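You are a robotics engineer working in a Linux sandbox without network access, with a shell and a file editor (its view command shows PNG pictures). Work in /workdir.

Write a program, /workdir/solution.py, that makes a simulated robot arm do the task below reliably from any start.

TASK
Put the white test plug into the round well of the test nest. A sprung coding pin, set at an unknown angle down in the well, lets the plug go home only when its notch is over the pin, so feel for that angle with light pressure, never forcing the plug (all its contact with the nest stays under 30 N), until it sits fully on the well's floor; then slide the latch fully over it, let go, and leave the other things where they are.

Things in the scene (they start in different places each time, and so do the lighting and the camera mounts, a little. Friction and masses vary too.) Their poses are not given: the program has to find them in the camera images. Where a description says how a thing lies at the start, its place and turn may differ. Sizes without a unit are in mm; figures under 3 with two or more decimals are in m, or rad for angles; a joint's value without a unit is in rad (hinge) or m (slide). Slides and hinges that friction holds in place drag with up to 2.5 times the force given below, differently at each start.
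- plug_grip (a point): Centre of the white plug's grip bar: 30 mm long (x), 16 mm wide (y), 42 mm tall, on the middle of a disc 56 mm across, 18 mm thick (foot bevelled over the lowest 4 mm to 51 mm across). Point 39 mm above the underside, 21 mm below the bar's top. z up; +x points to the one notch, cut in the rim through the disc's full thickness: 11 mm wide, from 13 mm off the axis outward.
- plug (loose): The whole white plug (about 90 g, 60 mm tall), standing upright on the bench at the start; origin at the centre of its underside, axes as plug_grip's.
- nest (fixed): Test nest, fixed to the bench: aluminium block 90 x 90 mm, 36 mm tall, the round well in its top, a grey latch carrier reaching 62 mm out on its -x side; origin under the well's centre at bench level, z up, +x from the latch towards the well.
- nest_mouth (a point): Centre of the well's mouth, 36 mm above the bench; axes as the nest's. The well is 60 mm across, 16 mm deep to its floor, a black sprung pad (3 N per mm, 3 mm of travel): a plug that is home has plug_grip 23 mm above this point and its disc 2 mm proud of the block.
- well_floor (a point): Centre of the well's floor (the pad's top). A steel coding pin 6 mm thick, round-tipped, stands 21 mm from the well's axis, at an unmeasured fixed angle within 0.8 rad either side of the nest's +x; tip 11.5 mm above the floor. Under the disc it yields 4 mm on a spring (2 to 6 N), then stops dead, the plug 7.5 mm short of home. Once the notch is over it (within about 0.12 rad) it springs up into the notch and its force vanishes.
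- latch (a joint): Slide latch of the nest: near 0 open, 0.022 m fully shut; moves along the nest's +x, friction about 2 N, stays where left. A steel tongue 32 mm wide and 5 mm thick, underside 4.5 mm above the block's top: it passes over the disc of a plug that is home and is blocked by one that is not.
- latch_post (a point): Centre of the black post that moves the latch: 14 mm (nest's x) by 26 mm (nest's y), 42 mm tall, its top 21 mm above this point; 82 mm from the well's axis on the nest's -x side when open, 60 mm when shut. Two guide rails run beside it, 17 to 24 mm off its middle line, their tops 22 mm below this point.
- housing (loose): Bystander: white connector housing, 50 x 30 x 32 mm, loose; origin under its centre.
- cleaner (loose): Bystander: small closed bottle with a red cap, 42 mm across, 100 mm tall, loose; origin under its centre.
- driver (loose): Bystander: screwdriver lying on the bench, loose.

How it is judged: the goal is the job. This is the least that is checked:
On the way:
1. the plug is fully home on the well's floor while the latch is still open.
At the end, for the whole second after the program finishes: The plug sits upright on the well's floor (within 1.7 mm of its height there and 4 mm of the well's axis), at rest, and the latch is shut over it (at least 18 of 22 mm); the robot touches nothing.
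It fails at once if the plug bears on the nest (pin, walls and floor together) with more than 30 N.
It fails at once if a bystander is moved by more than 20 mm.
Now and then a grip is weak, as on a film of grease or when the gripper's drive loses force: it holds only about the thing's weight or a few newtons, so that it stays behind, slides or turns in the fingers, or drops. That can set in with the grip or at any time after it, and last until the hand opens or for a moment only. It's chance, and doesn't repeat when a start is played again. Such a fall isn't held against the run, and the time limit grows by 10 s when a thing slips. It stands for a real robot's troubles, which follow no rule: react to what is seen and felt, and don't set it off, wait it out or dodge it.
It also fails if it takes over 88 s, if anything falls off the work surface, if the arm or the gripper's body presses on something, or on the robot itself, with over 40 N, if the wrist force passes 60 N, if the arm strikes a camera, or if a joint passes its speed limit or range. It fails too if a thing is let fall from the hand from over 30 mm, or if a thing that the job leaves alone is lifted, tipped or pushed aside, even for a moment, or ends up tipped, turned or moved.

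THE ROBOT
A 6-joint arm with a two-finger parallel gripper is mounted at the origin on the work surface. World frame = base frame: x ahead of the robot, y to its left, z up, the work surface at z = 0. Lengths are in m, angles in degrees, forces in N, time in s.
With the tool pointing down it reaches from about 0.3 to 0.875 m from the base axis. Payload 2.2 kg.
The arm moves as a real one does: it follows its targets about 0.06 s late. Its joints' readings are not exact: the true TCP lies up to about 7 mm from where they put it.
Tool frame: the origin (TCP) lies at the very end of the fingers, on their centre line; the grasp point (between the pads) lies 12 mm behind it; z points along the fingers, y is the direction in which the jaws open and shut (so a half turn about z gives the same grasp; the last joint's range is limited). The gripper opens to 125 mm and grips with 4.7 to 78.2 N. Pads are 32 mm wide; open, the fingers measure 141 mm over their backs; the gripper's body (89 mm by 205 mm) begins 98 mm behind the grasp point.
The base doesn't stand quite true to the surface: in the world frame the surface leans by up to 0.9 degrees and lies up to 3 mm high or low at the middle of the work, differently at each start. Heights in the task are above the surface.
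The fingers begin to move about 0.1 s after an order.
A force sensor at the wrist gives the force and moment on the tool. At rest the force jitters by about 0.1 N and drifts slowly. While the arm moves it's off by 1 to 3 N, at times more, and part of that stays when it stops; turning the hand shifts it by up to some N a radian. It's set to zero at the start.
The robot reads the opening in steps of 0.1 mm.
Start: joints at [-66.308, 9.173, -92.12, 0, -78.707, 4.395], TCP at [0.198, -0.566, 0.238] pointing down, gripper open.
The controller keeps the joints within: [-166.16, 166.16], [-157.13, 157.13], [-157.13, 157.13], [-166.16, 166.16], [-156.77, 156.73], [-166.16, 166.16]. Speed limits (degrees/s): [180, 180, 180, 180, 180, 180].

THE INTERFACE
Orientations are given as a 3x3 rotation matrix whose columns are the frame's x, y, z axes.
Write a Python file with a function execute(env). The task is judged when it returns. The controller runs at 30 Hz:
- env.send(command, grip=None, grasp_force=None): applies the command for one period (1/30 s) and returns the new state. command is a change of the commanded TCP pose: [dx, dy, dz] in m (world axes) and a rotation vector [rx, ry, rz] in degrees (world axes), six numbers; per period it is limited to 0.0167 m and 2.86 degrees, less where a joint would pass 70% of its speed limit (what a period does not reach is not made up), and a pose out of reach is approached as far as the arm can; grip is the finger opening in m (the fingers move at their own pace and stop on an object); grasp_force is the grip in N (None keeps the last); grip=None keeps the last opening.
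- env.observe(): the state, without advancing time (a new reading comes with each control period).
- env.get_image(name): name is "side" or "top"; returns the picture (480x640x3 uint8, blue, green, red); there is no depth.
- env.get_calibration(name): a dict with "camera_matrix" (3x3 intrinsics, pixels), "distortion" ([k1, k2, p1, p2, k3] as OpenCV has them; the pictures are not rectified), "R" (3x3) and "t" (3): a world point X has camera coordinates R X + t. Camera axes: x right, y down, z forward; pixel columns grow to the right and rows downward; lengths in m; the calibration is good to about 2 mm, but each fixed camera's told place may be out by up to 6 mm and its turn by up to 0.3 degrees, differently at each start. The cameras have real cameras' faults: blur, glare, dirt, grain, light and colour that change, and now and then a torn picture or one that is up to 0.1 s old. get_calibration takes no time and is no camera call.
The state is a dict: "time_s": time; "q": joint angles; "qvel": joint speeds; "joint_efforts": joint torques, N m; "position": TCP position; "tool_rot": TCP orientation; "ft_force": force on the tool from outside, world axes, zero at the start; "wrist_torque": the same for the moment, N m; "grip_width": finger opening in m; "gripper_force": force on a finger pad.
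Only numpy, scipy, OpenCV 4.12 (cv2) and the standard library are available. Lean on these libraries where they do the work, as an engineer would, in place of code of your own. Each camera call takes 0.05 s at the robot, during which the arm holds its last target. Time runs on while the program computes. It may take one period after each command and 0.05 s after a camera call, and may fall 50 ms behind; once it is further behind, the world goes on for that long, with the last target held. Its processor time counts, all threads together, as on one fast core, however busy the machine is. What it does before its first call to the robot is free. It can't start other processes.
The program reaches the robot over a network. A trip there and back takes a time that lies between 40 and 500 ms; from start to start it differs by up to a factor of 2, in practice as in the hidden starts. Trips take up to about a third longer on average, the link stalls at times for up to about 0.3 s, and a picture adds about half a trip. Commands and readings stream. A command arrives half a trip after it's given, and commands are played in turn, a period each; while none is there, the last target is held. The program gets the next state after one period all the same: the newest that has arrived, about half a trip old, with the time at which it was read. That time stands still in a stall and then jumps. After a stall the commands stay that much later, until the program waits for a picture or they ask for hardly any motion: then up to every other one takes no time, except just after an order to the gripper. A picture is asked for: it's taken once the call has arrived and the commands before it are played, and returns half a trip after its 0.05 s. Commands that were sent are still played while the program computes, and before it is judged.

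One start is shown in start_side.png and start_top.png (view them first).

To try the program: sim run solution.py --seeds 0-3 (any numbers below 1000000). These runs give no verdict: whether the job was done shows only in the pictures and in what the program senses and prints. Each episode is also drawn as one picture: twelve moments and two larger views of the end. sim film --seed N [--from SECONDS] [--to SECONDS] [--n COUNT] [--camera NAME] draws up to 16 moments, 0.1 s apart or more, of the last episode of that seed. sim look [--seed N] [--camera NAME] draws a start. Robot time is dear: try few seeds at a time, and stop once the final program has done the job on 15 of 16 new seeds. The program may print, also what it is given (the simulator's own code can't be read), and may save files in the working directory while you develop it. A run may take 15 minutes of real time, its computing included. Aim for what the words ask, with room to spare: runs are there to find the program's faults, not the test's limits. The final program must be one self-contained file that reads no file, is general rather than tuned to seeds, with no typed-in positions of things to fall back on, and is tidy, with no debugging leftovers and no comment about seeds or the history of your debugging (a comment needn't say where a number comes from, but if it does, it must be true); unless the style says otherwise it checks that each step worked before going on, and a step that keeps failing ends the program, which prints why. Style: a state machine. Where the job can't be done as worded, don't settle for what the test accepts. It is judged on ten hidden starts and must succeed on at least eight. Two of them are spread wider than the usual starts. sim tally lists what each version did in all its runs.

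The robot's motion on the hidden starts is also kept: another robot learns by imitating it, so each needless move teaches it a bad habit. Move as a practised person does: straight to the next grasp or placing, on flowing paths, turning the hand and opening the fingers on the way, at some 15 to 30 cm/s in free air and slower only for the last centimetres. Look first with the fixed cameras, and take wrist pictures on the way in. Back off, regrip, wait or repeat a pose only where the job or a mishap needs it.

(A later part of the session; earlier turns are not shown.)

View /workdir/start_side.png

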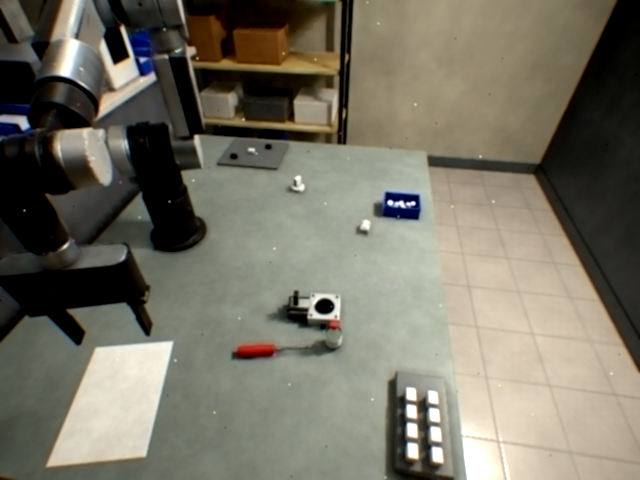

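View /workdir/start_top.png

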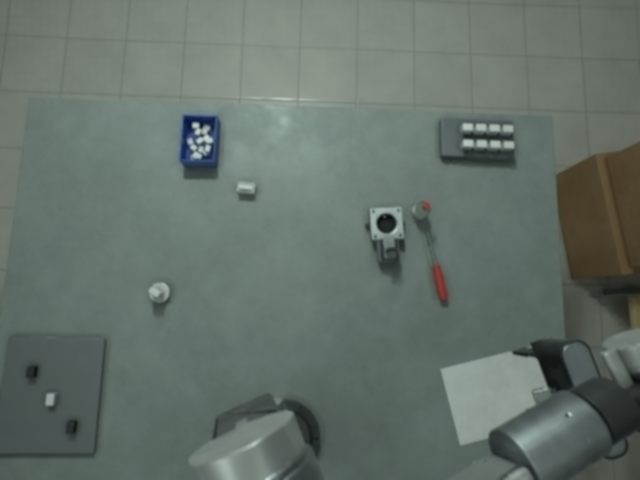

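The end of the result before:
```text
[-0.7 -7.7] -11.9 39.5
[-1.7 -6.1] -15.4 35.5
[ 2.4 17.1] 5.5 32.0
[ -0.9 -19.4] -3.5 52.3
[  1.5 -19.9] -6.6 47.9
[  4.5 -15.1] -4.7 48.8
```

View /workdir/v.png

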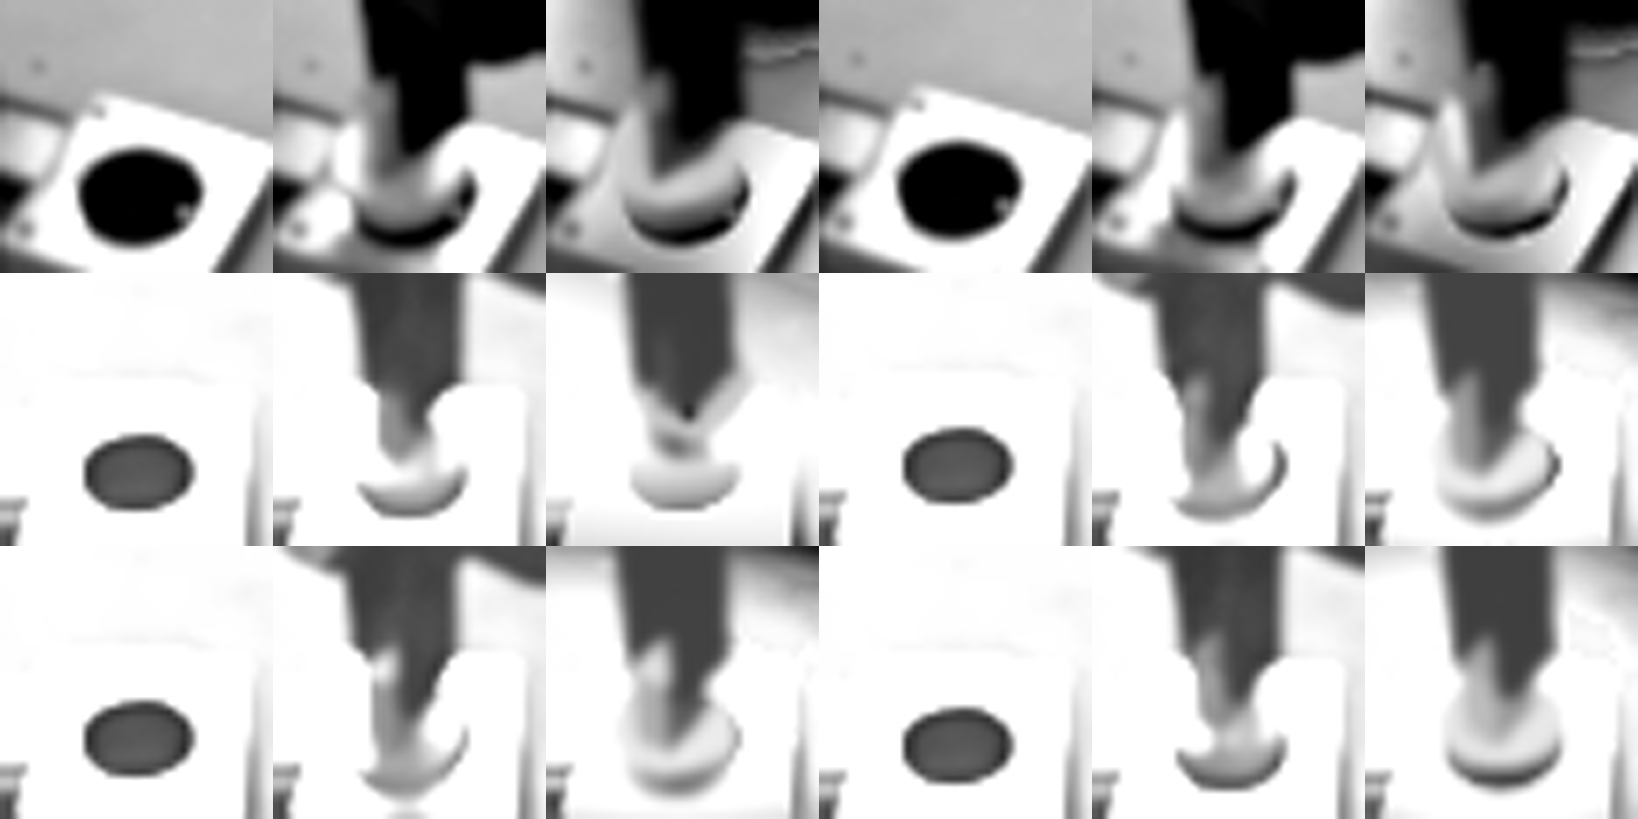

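```bash
cd /workdir; cat > p3.py <<'E'
import pickle,glob,numpy as np,sys
np.set_printoptions(precision=2,suppress=True,linewidth=200)
for f in sorted(glob.glob('data/r*'))[int(sys.argv[1]):]:
    d=pickle.load(open(f,'rb'));L=d['L']
    i0=[i for i,l in enumerate(L) if l['tag']=='grip'][0]
    i1=[i for i,l in enumerate(L) if l['tag']=='carry'][0]
    print(d['eyes'],d['job']['plug'])
    for l in L[i0+2:i1+3]:
        R=l['tool_rot'];print(round(l['time_s'],2),(l['position']-l['cp'])*1e3,round(l['grip_width']*1e3,1),round(l['gripper_force'],3),R.T@l['ft_force'],R.T@l['wrist_torque'])
E
python p3.py 0
```

```text
{'well': array([ 0.48, -0.23]), 'well_top': array([ 0.48, -0.23]), 'well_side': array([ 0.48, -0.23]), 'nest_yaw': np.float64(-0.2290264345607438)} [0.47 0.19]
4.76 [-0.52  0.56  3.61] 52.0 0.0 [ 0.18 -0.15  0.63] [ 0.01 -0.   -0.01]
4.78 [-0.47  0.57  2.41] 52.0 0.0 [ 0.14 -0.37  0.91] [ 0.03 -0.   -0.01]
4.83 [-0.43  0.47  1.24] 52.0 0.0 [-0.25 -0.34  0.86] [ 0.03 -0.04 -0.  ]
4.85 [-0.25  0.43  0.97] 52.0 0.0 [-0.2  -0.17  0.65] [-0.01 -0.03 -0.01]
4.89 [0.2  0.46 1.01] 52.0 0.0 [0.08 0.03 0.09] [0.02 0.   0.  ]
4.92 [0.48 0.47 1.22] 50.3 0.0 [-0.17 -0.03 -0.28] [ 0.02 -0.01 -0.  ]
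4.95 [0.59 0.46 1.29] 47.9 0.0 [-0.1  -0.26 -0.45] [ 0.02  0.01 -0.02]
4.99 [0.58 0.31 1.16] 43.0 0.0 [-0.03 -0.22  0.18] [ 0.02  0.03 -0.  ]
5.03 [0.37 0.07 1.01] 38.5 0.0 [-0.32  0.07  0.2 ] [ 0.01 -0.03  0.01]
5.06 [ 0.36 -0.03  0.99] 33.8 0.0 [-0.47 -0.08  0.18] [ 0.   -0.05  0.  ]
5.09 [0.58 0.   1.1 ] 28.9 0.0 [-0.01 -0.16  0.17] [ 0.03 -0.01 -0.01]
5.12 [0.74 0.01 1.19] 25.4 0.0 [ 0.05 -0.06 -0.11] [ 0.04  0.01 -0.01]
5.15 [ 0.77 -0.04  1.23] 20.5 0.0 [-0.06 -0.09 -0.26] [ 0.02 -0.01  0.01]
5.19 [ 0.68 -0.19  1.16] 15.8 39.982 [-0.04  0.63 -2.4 ] [ 0.06 -0.07  0.03]
5.22 [ 0.75 -0.14  0.64] 15.8 39.972 [-0.4  -0.22 -0.09] [ 0.03 -0.06  0.01]
5.26 [ 0.79 -0.15 -0.05] 15.8 39.972 [-0.18 -0.28 -1.52] [ 0.05 -0.11 -0.02]
5.29 [ 0.79 -0.18 -1.59] 15.8 39.977 [-0.38 -0.16 -3.1 ] [ 0.14 -0.11  0.  ]
{'well': array([ 0.51, -0.18]), 'well_top': array([ 0.51, -0.18]), 'well_side': array([ 0.5 , -0.19]), 'nest_yaw': np.float64(0.18649878123100647)} [0.61 0.27]
5.46 [-0.75  0.79  4.77] 52.0 0.0 [0.22 0.12 0.81] [ 0.    0.   -0.01]
5.49 [-0.68  0.98  2.82] 52.0 0.0 [-0.78 -0.55  1.02] [ 0.05 -0.01  0.  ]
5.53 [-0.64  1.02  1.45] 52.0 0.0 [-0.46 -0.59  0.57] [0.05 0.   0.  ]
5.56 [-0.56  0.84  0.72] 52.0 0.0 [-0.47 -0.36  0.9 ] [ 0.02 -0.04  0.  ]
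5.59 [-0.29  0.67  0.55] 52.0 0.0 [-0.47 -0.    0.59] [-0.02 -0.01  0.01]
5.62 [0.1  0.62 0.77] 52.0 0.0 [-0.39 -0.21  0.  ] [ 0.01 -0.01  0.01]
5.66 [0.49 0.65 1.11] 50.3 0.0 [-0.44 -0.2  -0.29] [ 0.    0.01 -0.  ]
5.69 [0.74 0.66 1.23] 47.0 0.0 [ 0.02 -0.29 -0.36] [0.02 0.02 0.01]
5.72 [0.65 0.5  1.05] 43.0 0.0 [ 0.06 -0.09 -0.15] [ 0.04  0.02 -0.  ]
5.76 [0.37 0.22 0.77] 38.5 0.0 [-0.42 -0.2   0.18] [ 0.01 -0.04  0.  ]
5.79 [0.32 0.04 0.65] 33.8 0.0 [-0.45 -0.24  0.58] [ 0.   -0.05  0.  ]
5.83 [0.52 0.01 0.78] 28.9 0.0 [-0.26 -0.15  0.37] [-0.01  0.    0.01]
5.86 [0.78 0.06 1.02] 24.1 0.0 [-0.14 -0.34  0.06] [ 0.01 -0.    0.01]
5.89 [0.93 0.2  1.14] 19.2 0.304 [-0.13 -1.11 -0.12] [0.19 0.03 0.  ]
5.92 [0.93 0.04 1.14] 15.8 40.036 [-0.23  0.46 -2.37] [-0.02  0.02 -0.02]
5.96 [0.93 0.05 0.59] 15.8 39.997 [-0.2  -0.34 -0.71] [-0.02  0.05 -0.02]
5.99 [ 0.95  0.03 -0.08] 15.8 39.997 [-0.27 -0.86 -1.25] [ 0.1  -0.02  0.  ]
6.03 [ 0.94  0.04 -1.59] 15.8 39.997 [-0.26 -0.8  -1.26] [0.07 0.   0.  ]
```

```bash
cd /workdir; python - <<'E'
s=open('solution.py').read()
def cut(a,b,new=''):
    global s
    i=s.index(a); j=s.index(b,i); s=s[:i]+new+s[j:]
def rep(a,b):
    global s
    assert s.count(a)==1,a; s=s.replace(a,b)
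cut("def draw_held","def cost(")
cut("\n    def find_held_plug","\n\n# ---------------------------------------------------------------- moving")
rep("carry -> align -> lower","carry -> lower")
rep("withdraw, look_again, regrip or set_down","off_rim, regrip, set_down, withdraw or look_again")
cut("DISC_H, PLUG_H =","class Failure",'''DISC_H, PLUG_H, BAR_WIDTH, FOOT_R = 18 * MM, 60 * MM, 16 * MM, 25.5 * MM
BLOCK_H, WELL_R, PIN_H = 36 * MM, 30 * MM, 31.5 * MM
PIN_RANGE, NOTCH_PLAY = 0.8, 0.12
PIN_PRELOAD, PIN_RATE, PIN_STROKE = 2.0, 1.0 / MM, 4 * MM
POST_OPEN, POST_HALF, LATCH_STROKE = 82 * MM, 7 * MM, 22 * MM

# The robot.
START_POSITION, START_YAW = np.array([0.198, -0.566, 0.238]), np.radians(-66.308 - 4.395)
PAD_HALF = 16 * MM
WRIST_RANGE = np.radians(155)
SENSOR_H = 0.265            # force sensor above the held plug's foot

# The motions. A lead is how far a command may run ahead of the late readings: it bounds the force.
GRIP_H = 30 * MM            # fingertips above the plug's foot
OPEN = 50 * MM
FIRM, LIGHT = 40.0, 10.0    # grips; in the light one a knock slides the plug before it can do harm
CLEAR_H = 135 * MM          # above the tallest thing on the bench
GUARD = 11 * MM             # the plug's foot above the block when feeling begins
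FEEL_SPEED, FEEL_LEAD = 7 * MM, 3.4 * MM
TURN_SPEED, TURN_LEAD = 0.38, 0.15
PUSH_SPEED, PUSH_LEAD = 20 * MM, 9 * MM


''')
rep("        self.first_top = self.first_side = None\n        self.well = self.well_top = self.well_side = self.nest_yaw = self.light = None",
    "        self.first_top = self.well = self.well_top = self.well_side = self.nest_yaw = self.light = None")
rep('''        top, side = self.first_top, self.first_side = self.env.get_image("top"), self.env.get_image("side")
''','''        top = self.first_top = self.env.get_image("top")
        side = self.env.get_image("side")
''')
rep("def draw_well(sketch, xy, yaw, radius):","def draw_well(sketch, xy, radius):")
rep('''    sketch.begin(xy, yaw)
    sketch.face(circle(radius''','''    sketch.begin(xy, 0)
    sketch.face(circle(radius''')
rep("draw_well(sketch, x[:2], self.nest_yaw, x[2])","draw_well(sketch, x[:2], x[2])")
rep("START_POSITION.copy(), START_YAW\n","START_POSITION.copy(), START_YAW\n        self.squeeze = FIRM\n")
rep("grip, GRIP_FORCE)","grip, self.squeeze)")
cut("def give_way","def execute",'''def paced(speed, lead, most):
    """One period's advance, cut to a creep once the command is `most` ahead of the readings."""
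    return (speed if lead < most else 0.15 * speed) * PERIOD


def give_way(load):
    """One period's sideways move that eases whatever side force friction does not account for."""
    side = norm(load[:2])
    return load[:2] / max(side, 1e-9) * np.clip(side - 1.0 - 0.3 * abs(load[2]), 0, 6) * MM * PERIOD


class WellOdds:
    """Where the hand may have to be for the plug to enter the well, narrowed by each landing on the rim."""

    def __init__(self, guess):
        around = np.stack(np.meshgrid(*[np.arange(-22, 23) * MM] * 2), -1)
        self.places = guess + around
        self.odds = (1 + (around ** 2).sum(-1) / (7 * MM) ** 2) ** -3.0

    def landed(self, xy, caught):
        """The best place to try after a landing at xy that touched the plug's foot on the side `caught`."""
        miss = xy - self.places
        size = np.maximum(np.linalg.norm(miss, axis=-1), 1e-4)
        overlap = np.arccos(np.clip((WELL_R ** 2 - FOOT_R ** 2 - size ** 2) / (2 * FOOT_R * size), -1, 1))
        off = np.abs(wrap(np.arctan2(miss[..., 1], miss[..., 0]) - np.arctan2(caught[1], caught[0])))
        fits = np.exp(-0.5 * (np.maximum(off - overlap, 0) / 0.35) ** 2) / (overlap + 0.5) + 0.01
        self.odds = self.odds * fits * np.where(size > WELL_R - FOOT_R, 1.0, 0.002)
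        best = np.argmax(cv2.GaussianBlur(self.odds, (0, 0), 2.2))
        return self.places.reshape(-1, 2)[best]


# ---------------------------------------------------------------- the job

class Job:
    """The state machine: each state is a method that returns the next state."""
    MOST_VISITS = {"lower": 12, "off_rim": 10, "turn": 8, "seat": 8, "grip": 8}     # otherwise 4

    def __init__(self, env):
        self.env, self.arm, self.eyes = env, Arm(env), Eyes(env)
        self.plug = self.plug_yaw = None    # where the plug waits to be gripped
        self.on_nest = False
        self.untouched = False              # the plug's place is known from a picture only
        self.bias = np.zeros(2)             # a place as the arm has it, less the same place in the pictures
        self.free_spot = None               # bench that is known to be clear
        self.notch_turn = 0.0               # the notch's yaw less the hand's
        self.well_odds = self.well = None
        self.rim_landings = 0
        self.mouth_z = None                 # the hand's height when the plug's foot is level with the block
        self.pin_z = None                   # the hand's height when the plug just touches the pin
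        self.sense, self.turned_back = 1, False     # the direction of the search for the notch
        self.tare, self.torque_tare = np.zeros(3), np.zeros(3)

    def run(self):
        visits, state = Counter(), self.look
        while state:
            name = state.__name__
            visits[name] += 1
            if visits[name] > self.MOST_VISITS.get(name, 4):
                raise Failure(f"the step '{name}' keeps failing")
            self.say(name)
            state = state()
        self.say("done: the plug is home and the latch is shut")

    def say(self, text):
        print(f"{self.arm.state['time_s']:5.1f} s  {text}")

    def dropped(self):
        return self.arm.width < 12 * MM

    def load(self):
        return self.arm.force() - self.tare

    def search_end(self, sense):
        """The hand's yaw that has the notch clear of one end of the pin's range."""
        return self.eyes.nest_yaw + sense * (PIN_RANGE + NOTCH_PLAY + 0.08)

    def carry_path(self, goal):
        """Points from the hand's place up, across and down to the goal, as low as the things on the way allow."""
        start = self.arm.target
        line = np.linspace(start[:2], goal[:2], 60)
        nearest = np.linalg.norm(line[:, None] - self.eyes.tall, axis=-1).min()
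        z = GRIP_H + (BLOCK_H + 40 * MM if nearest > 62 * MM else CLEAR_H - 10 * MM)
        return [np.r_[start[:2], z], np.r_[goal[:2], z], goal]

    def press(self, lowest, free_above=np.inf, pin_above=-np.inf, centring=False):
        """Go down gently until something resists from below, and tell it by how far it yields.

        Returns 'pin' (soft), 'floor' (its pad), 'hard', 'nothing' or 'dropped'. Above `free_above` the force
        is zeroed; below `pin_above` a soft load is pressed on; `centring` steps clear of the well's wall.
        """
        arm, light, heavy, wall_time = self.arm, None, None, 0.0
        while not self.dropped():
            load, z = self.load(), arm.position[2]
            if z > free_above and load[2] < 4.0:
                self.tare, self.torque_tare, load = arm.force(6), arm.torque(6), np.zeros(3)
            elif norm(load) < 0.8:
                self.tare = self.tare + 0.05 * load
            up, side = load[2], norm(load[:2])
            wall = centring and side > max(1.3, 0.55 * up) and wall_time < 2.0

            # The heights at which the load last rose through 2.6 and through 4 N.
            light = None if wall or up < 2.2 else z if light is None and up > 2.6 else light
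            heavy = None if wall or up < 3.7 else z if heavy is None and up > 4.0 else heavy
            if light is not None and light - z > 1.2 * MM and up < 5.2 and z > pin_above:
                return "pin"
            if heavy is not None and up > 6.8:
                return "hard" if heavy - z < 0.4 * MM else "floor" if heavy - z < 1.5 * MM else "pin"
            if z < lowest:
                return "nothing"

            if wall:
                wall_time += PERIOD
                arm.step(np.r_[load[:2] / side * 5 * MM * PERIOD, 0])
            else:
                speed = FEEL_SPEED if up < 1.5 and side < 4.0 else 0.35 * FEEL_SPEED
                arm.step(np.r_[give_way(load), -paced(speed, z - arm.target[2], FEEL_LEAD)])
        return "dropped"

    def settle_on_pin(self):
        """Note the pin's height from its load, and ease off if its spring is nearly used up."""
        arm = self.arm
        squeezed = np.clip((self.load()[2] - PIN_PRELOAD) / PIN_RATE, 0, PIN_STROKE)
        self.pin_z = arm.position[2] + squeezed
        if squeezed > 3 * MM:
            arm.travel([np.r_[arm.target[:2], self.pin_z - 3 * MM]], speed=0.02)
            arm.wait(0.4)
        return self.turn

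    # -- the main chain

    def look(self):
        found = self.eyes.find_nest() and self.eyes.find_plug(self.eyes.first_top, self.eyes.nest_yaw)
        if not found:
            self.say("the nest or the plug is not in the pictures")
            return self.look
        self.plug, self.plug_yaw = found
        self.free_spot, self.untouched = self.plug, True
        return self.reach

    def reach(self):
        """Swing over everything and come down with the fingers either side of the bar."""
        arm = self.arm
        bearing = np.arctan2(self.plug[1], self.plug[0])
        self.notch_turn = np.pi if abs(wrap(self.plug_yaw - bearing)) > WRIST_RANGE else 0.0
        yaw = bearing + wrap(self.plug_yaw - self.notch_turn - bearing)
        points = [np.r_[self.plug, CLEAR_H], np.r_[self.plug, GRIP_H + (PIN_H if self.on_nest else 0)]]
        radius, middle = [55 * MM], (arm.target + points[0]) / 2
        if norm(middle[:2]) < 0.42 and norm(arm.target[:2] - self.plug) > 0.4:      # bow out round the base
            points.insert(0, np.r_[middle[:2] * 0.45 / norm(middle[:2]), middle[2]])
            radius.insert(0, 0.4)
        arm.travel(points, radius, yaw, turning=(0.0, 0.8), grip=OPEN)
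        return self.grip

    def grip(self):
        """Close gently: the finger that meets the bar first shows how far the pictures are out."""
        arm, opening, rest, touches = self.arm, OPEN, None, []
        arm.squeeze = FIRM
        for _ in range(60):
            opening = max(0.0, opening - (3.5 if opening > 36 * MM else 1.4) * MM)
            fresh, pad = arm.step(grip=opening), arm.state["gripper_force"]
            if pad > 0.5 * FIRM or self.dropped():
                break
            if pad < 0.03 and not touches:
                rest = arm.torque(5)
            elif fresh and rest is not None:
                touches.append((arm.width, (arm.torque(1) - rest)[:2] @ heading(arm.yaw)))
        arm.step(grip=0.0)
        if not 14 * MM < arm.width < 18.5 * MM:
            self.say(f"the fingers did not close on the bar (opening {arm.width / MM:.1f} mm)")
            return self.withdraw
        if arm.state["gripper_force"] < 0.25 * FIRM:
            self.say("the grip is weak")
            return self.regrip
        if self.untouched and touches:
            side = np.clip(np.median([moment for _, moment in touches]) / 0.04, -1, 1)
            aside = side * np.clip((touches[0][0] - BAR_WIDTH) / 2 - 0.3 * MM, 0, 12 * MM)
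            self.bias = self.bias + aside * heading(arm.yaw + np.pi / 2)
            self.say(f"the bar stood {aside / MM:.1f} mm to the left")
        self.untouched = False
        return self.set_down if self.on_nest or self.notch_turn else self.carry

    def carry(self):
        """Take the plug to just above the well, turning it to the nearer end of the pin's range."""
        arm, start = self.arm, self.arm.target
        first_yaw, lost_at = arm.target_yaw, []
        self.sense, self.turned_back = (1 if first_yaw < self.eyes.nest_yaw else -1), False
        self.mouth_z, self.rim_landings = start[2] + BLOCK_H, 0
        goal = np.r_[self.eyes.well + self.bias, self.mouth_z + GUARD]
        self.well_odds = WellOdds(goal[:2])

        def lost():
            if self.dropped():
                lost_at.append(arm.position)
            return bool(lost_at)

        arm.squeeze = LIGHT
        arm.travel(self.carry_path(goal), [35 * MM, 35 * MM], self.search_end(-self.sense), speed=0.22,
                   end_speed=FEEL_SPEED, turning=(0.2, 0.85), abort=lost)
        arm.squeeze = FIRM
        if not lost():
            self.tare = arm.force(20)
            return self.lower
        if norm(lost_at[0][:2] - start[:2]) > 12 * MM:
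            self.say("the plug fell")
            return self.withdraw
        self.say("the plug stayed behind")
        above = np.r_[start[:2], max(arm.target[2], start[2] + 60 * MM)]
        arm.set_fingers(OPEN, 0.15)
        arm.travel([above, start], [20 * MM], first_yaw, speed=0.15, turning=(0.0, 0.6))
        return self.grip

    def lower(self):
        """Feel down into the well until the plug rests lightly on the pin."""
        arm = self.arm
        kind = self.press(self.mouth_z - 36 * MM, self.mouth_z + GUARD - 2 * MM, centring=True)
        depth = self.mouth_z - arm.position[2]
        self.say(f"felt {kind}, {depth / MM:.1f} mm below the expected mouth")
        if kind == "dropped":
            return self.withdraw
        if kind == "floor" and depth > 13 * MM:
            return self.release
        if kind == "pin" or (kind == "floor" and depth > 3 * MM):
            return self.settle_on_pin()
        if kind == "nothing" or abs(depth) > GUARD - MM or self.rim_landings >= 6:
            return self.regrip
        return self.off_rim

    def turn(self):
        """Turn the plug on the pin until the pin's force vanishes, and centre the notch there."""
        arm, recent = self.arm, deque(maxlen=24)
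        twist = arm.torque(6)[2]
        for tick in range(600):
            if self.dropped():
                return self.withdraw
            load = self.load()
            level = np.median(recent) if recent else load[2]
            if level - load[2] > np.clip(0.6 * level, 1.3, 3.2) or abs(arm.torque()[2] - twist) > 0.25:
                self.say(f"the pin gave way at {arm.yaw - self.eyes.nest_yaw:.2f} rad")
                turn = (arm.yaw + self.sense * NOTCH_PLAY - arm.target_yaw) / 4
                for _ in range(4):
                    arm.step(turn=turn)
                return self.seat
            if self.sense * (arm.yaw - self.search_end(self.sense)) > -0.02:
                if self.turned_back:
                    break
                self.sense, self.turned_back = -self.sense, True
            turn = paced(TURN_SPEED * min(1.0, (tick + 1) / 5), self.sense * (arm.target_yaw - arm.yaw), TURN_LEAD)
            turn = np.clip(self.sense * (self.search_end(self.sense) - arm.target_yaw), 0, turn)
            ease = np.clip(load[2] - 6.5, 0, 12) * 0.3 * MM * PERIOD
            if arm.step(np.r_[give_way(load), ease], self.sense * turn):
                recent.append(load[2])
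        self.say("no notch found over the pin's range")
        return self.regrip

    def seat(self):
        """Go down past the pin until the floor's pad answers at the right depth."""
        arm = self.arm
        self.tare = self.tare + np.clip(arm.force(4) - self.tare, [-3, -3, -1.5], [3, 3, 0.7])
        kind = self.press(self.pin_z - 34 * MM, pin_above=self.pin_z - 8 * MM)
        depth = self.pin_z - arm.position[2]
        self.say(f"felt {kind}, {depth / MM:.1f} mm below the pin's tip")
        if kind == "dropped":
            return self.withdraw
        if depth < 8 * MM:
            return self.settle_on_pin()
        return self.release if kind == "floor" and depth > 10 * MM else self.regrip

    def release(self):
        """Let go and take the hand over the latch's post to just behind it, shutting the fingers on the way."""
        arm, yaw = self.arm, self.eyes.nest_yaw
        self.well = arm.position[:2]
        for opening in np.linspace(arm.width, 36 * MM, 7)[1:]:
            arm.step((0, 0, 0.4 * MM), grip=opening)
        if not arm.wait(1.5, lambda: arm.width > 20 * MM):
            return self.release
        behind = self.well - (POST_OPEN + POST_HALF + PAD_HALF + 12 * MM) * heading(yaw)
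        arm.travel([np.r_[arm.target[:2], 112 * MM], np.r_[behind, 112 * MM], np.r_[behind, 66 * MM]],
                   [25 * MM, 18 * MM], yaw, speed=0.2, turning=(0.35, 0.85), grip=2 * MM)
        return self.latch

    def latch(self):
        """Push the post until it meets its stop, check that it went all the way, and leave."""
        arm, forward = self.arm, heading(self.eyes.nest_yaw)
        shut = self.well @ forward - (POST_OPEN - LATCH_STROKE + POST_HALF + PAD_HALF)
        free_until = arm.target[:2] @ forward + 2 * MM
        touch = None
        self.tare = arm.force(10)
        for _ in range(300):
            at, aim = arm.position[:2] @ forward, arm.target[:2] @ forward
            push = -self.load()[:2] @ forward
            if (at < free_until or arm.position[2] > arm.target[2] + 4 * MM) and push < 4.0:
                self.tare, push = arm.force(5), 0.0
            touch = None if push < 1.0 else at if touch is None else touch
            if push > 8.5 or at > shut + 14 * MM:
                break
            speed = PUSH_SPEED if aim < shut - 4 * MM else PUSH_SPEED / 2
            arm.step(np.r_[forward * paced(speed, aim - at, PUSH_LEAD), 0])
        slid = 0.0 if touch is None else at - touch
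        self.say(f"the latch slid {slid / MM:.1f} mm and stopped {(at - shut) / MM:.1f} mm past its expected end")
        back = arm.target[:2] - 16 * MM * forward
        if push > 8.5 and (slid > 18 * MM or at > shut - 5 * MM):
            arm.travel([np.r_[back, arm.target[2]], np.r_[back, CLEAR_H]], [10 * MM], speed=0.2)
            return None
        arm.travel([np.r_[back, arm.target[2]]], speed=0.05)
        arm.wait(0.5)
        return self.latch

    # -- mishaps

    def off_rim(self):
        """The plug has landed on the rim: the moment shows on which side, so shift it the other way."""
        arm = self.arm
        arm.wait(0.15)
        load, moment = arm.force(4) - self.tare, arm.torque(4) - self.torque_tare
        caught = np.array([-moment[1], moment[0]]) - SENSOR_H * load[:2]
        aim = self.well_odds.landed(arm.position[:2], caught)
        self.rim_landings += 1
        z = arm.position[2] + 2 * MM
        self.say(f"shifting the plug by {np.round((aim - arm.target[:2]) / MM, 1)} mm")
        arm.travel([np.r_[arm.target[:2], z], np.r_[aim, z]], [2 * MM], speed=0.03)
        arm.wait(0.6, lambda: self.load()[2] < 1.5)
        return self.lower

    def regrip(self):
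        """Open the hand on the plug, which stands on something, and take a fresh hold."""
        arm = self.arm
        self.on_nest = norm(arm.target[:2] - self.eyes.well) < 50 * MM
        arm.set_fingers(OPEN, 0.2)
        arm.wait(1.0, lambda: arm.width > 30 * MM)
        arm.travel([np.r_[arm.target[:2], GRIP_H + (PIN_H if self.on_nest else 0)]], speed=0.05)
        return self.grip

    def set_down(self):
        """Stand a plug that may be askew in the hand on the bench, so that it can be gripped squarely."""
        arm, yaw = self.arm, self.arm.target_yaw
        if self.notch_turn:
            yaw = yaw - np.sign(yaw - np.arctan2(self.free_spot[1], self.free_spot[0])) * np.pi / 2
        goal = np.r_[self.free_spot, GRIP_H + 18 * MM]
        if not arm.travel(self.carry_path(goal), [25 * MM, 25 * MM], yaw, speed=0.2, end_speed=FEEL_SPEED,
                          turning=(0.2, 0.8), abort=self.dropped):
            return self.withdraw
        self.tare = arm.force(20)
        if self.press(DISC_H - 6 * MM, goal[2] - 2 * MM) == "dropped":
            return self.withdraw
        if not self.notch_turn:
            return self.regrip
        self.plug, self.plug_yaw, self.on_nest = self.free_spot, wrap(yaw + self.notch_turn), False
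        arm.set_fingers(OPEN, 0.2)
        arm.wait(1.0, lambda: arm.width > 30 * MM)
        arm.travel([np.r_[self.plug, CLEAR_H]])
        return self.reach

    def withdraw(self):
        """Open the hand and swing it out of the top camera's view."""
        arm = self.arm
        self.plug_yaw = wrap(arm.yaw + self.notch_turn)
        arm.set_fingers(OPEN, 0.2)
        arm.wait(0.2)
        bearing = max(np.arctan2(arm.target[1], arm.target[0]) - 1.0, -1.15)
        arm.travel([np.r_[arm.target[:2], max(arm.target[2], CLEAR_H + 30 * MM)],
                    np.r_[0.52 * heading(bearing), 0.2]], [40 * MM])
        arm.wait(0.2)
        return self.look_again

    def look_again(self):
        image = self.env.get_image("top")
        on_bench = self.eyes.find_plug(image, self.plug_yaw)
        found = on_bench or self.eyes.find_plug_on_nest(image, self.plug_yaw)
        if not found:
            self.say("no upright plug in the picture")
            return self.look_again
        self.plug, self.plug_yaw = found[0] + self.bias, found[1]
        self.on_nest, self.untouched = not on_bench, bool(on_bench)
        return self.reach


''')
open('solution.py','w').write(s)
h=open('harness.txt').read()
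open('harness.txt','w').write(h)
E
sh dev.sh 2; sh dev.sh 9;  sh dev.sh 11; python pr.py -3 v0.png grip; python pr.py -2 v1.png grip
```

View /workdir/v0.png

View /workdir/v1.png

```text
seed 2: ran (30.37 s, 0.44 s of it while the program computed)
  peaks (forces smoothed over 0.04 s; joint_speed as a share of its limit): {'wrist_N': 22.81, 'joint_speed': 0.34}
  printed:
    [look 0.0] [reach 0.0] [grip 4.7]   5.6 s  the bar stood -0.0 mm to the left
    [carry 5.6]   6.4 s  the plug stayed behind
    [grip 7.5] [carry 8.4] [lower 11.1]  13.9 s  felt hard, 4.2 mm below the expected mouth
    [off_rim 13.9]  14.0 s  shifting the plug by [-2.  4.] mm
    [lower 14.4]  15.1 s  felt hard, 4.5 mm below the expected mouth
    [off_rim 15.1]  15.3 s  shifting the plug by [7. 2.] mm
    [lower 15.7]  16.4 s  felt hard, 3.9 mm below the expected mouth
    [off_rim 16.4]  16.5 s  shifting the plug by [-4.  3.] mm
    [lower 16.9]  19.6 s  felt pin, 12.0 mm below the expected mouth
    [turn 19.6]  22.0 s  the pin gave way at 0.19 rad
    [seat 22.1]  24.4 s  felt floor, 13.0 mm below the pin's tip
    [release 24.4] [latch 26.4]  28.0 s  the latch slid 19.8 mm and stopped -8.7 mm past its expected end
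     28.9 s  done: the plug is home and the latch is shut
seed 2 drawn, picture: /workdir/pics/film_18_2.png
1 run
seed 9: ran (25.04 s, 0.58 s of it while the program computed)
  peaks (forces smoothed over 0.04 s; joint_speed as a share of its limit): {'wrist_N': 15.37, 'joint_speed': 0.21}
  printed:
    [look 0.0] [reach 0.0] [grip 5.4]   6.3 s  the bar stood 2.1 mm to the left
    [carry 6.3] [lower 9.3]  10.9 s  felt hard, -4.3 mm below the expected mouth
    [off_rim 10.9]  11.0 s  shifting the plug by [ 2. -6.] mm
    [lower 11.5]  13.2 s  felt pin, 2.6 mm below the expected mouth
    [turn 13.2]  16.9 s  the pin gave way at 0.29 rad
    [seat 17.1]  19.0 s  felt floor, 12.9 mm below the pin's tip
    [release 19.0] [latch 21.0]  22.7 s  the latch slid 19.1 mm and stopped -6.2 mm past its expected end
     23.6 s  done: the plug is home and the latch is shut
seed 9 drawn, picture: /workdir/pics/film_19_9.png
1 run
seed 11: ran (25.59 s, 0.72 s of it while the program computed)
  peaks (forces smoothed over 0.04 s; joint_speed as a share of its limit): {'wrist_N': 16.41, 'joint_speed': 0.23}
  printed:
    [look 0.0] [reach 0.0] [grip 5.0]   5.9 s  the bar stood 6.0 mm to the left
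    [carry 5.9] [lower 9.5]  13.2 s  felt pin, 4.1 mm below the expected mouth
    [turn 13.2]  16.8 s  the pin gave way at -0.26 rad
    [seat 16.9]  18.9 s  felt floor, 13.2 mm below the pin's tip
    [release 18.9] [latch 20.8]  23.3 s  the latch slid 19.3 mm and stopped 0.9 mm past its expected end
     24.2 s  done: the plug is home and the latch is shut
seed 11 drawn, picture: /workdir/pics/film_20_11.png
1 run
Traceback (most recent call last):
  File "/workdir/pr.py", line 3, in <module>
    d=pickle.load(open(sorted(glob.glob('data/r*'))[int(sys.argv[1])],'rb'));L=d['L']
ModuleNotFoundError: No module named 'program'
Traceback (most recent call last):
  File "/workdir/pr.py", line 3, in <module>
    d=pickle.load(open(sorted(glob.glob('data/r*'))[int(sys.argv[1])],'rb'));L=d['L']
ModuleNotFoundError: No module named 'program'
```

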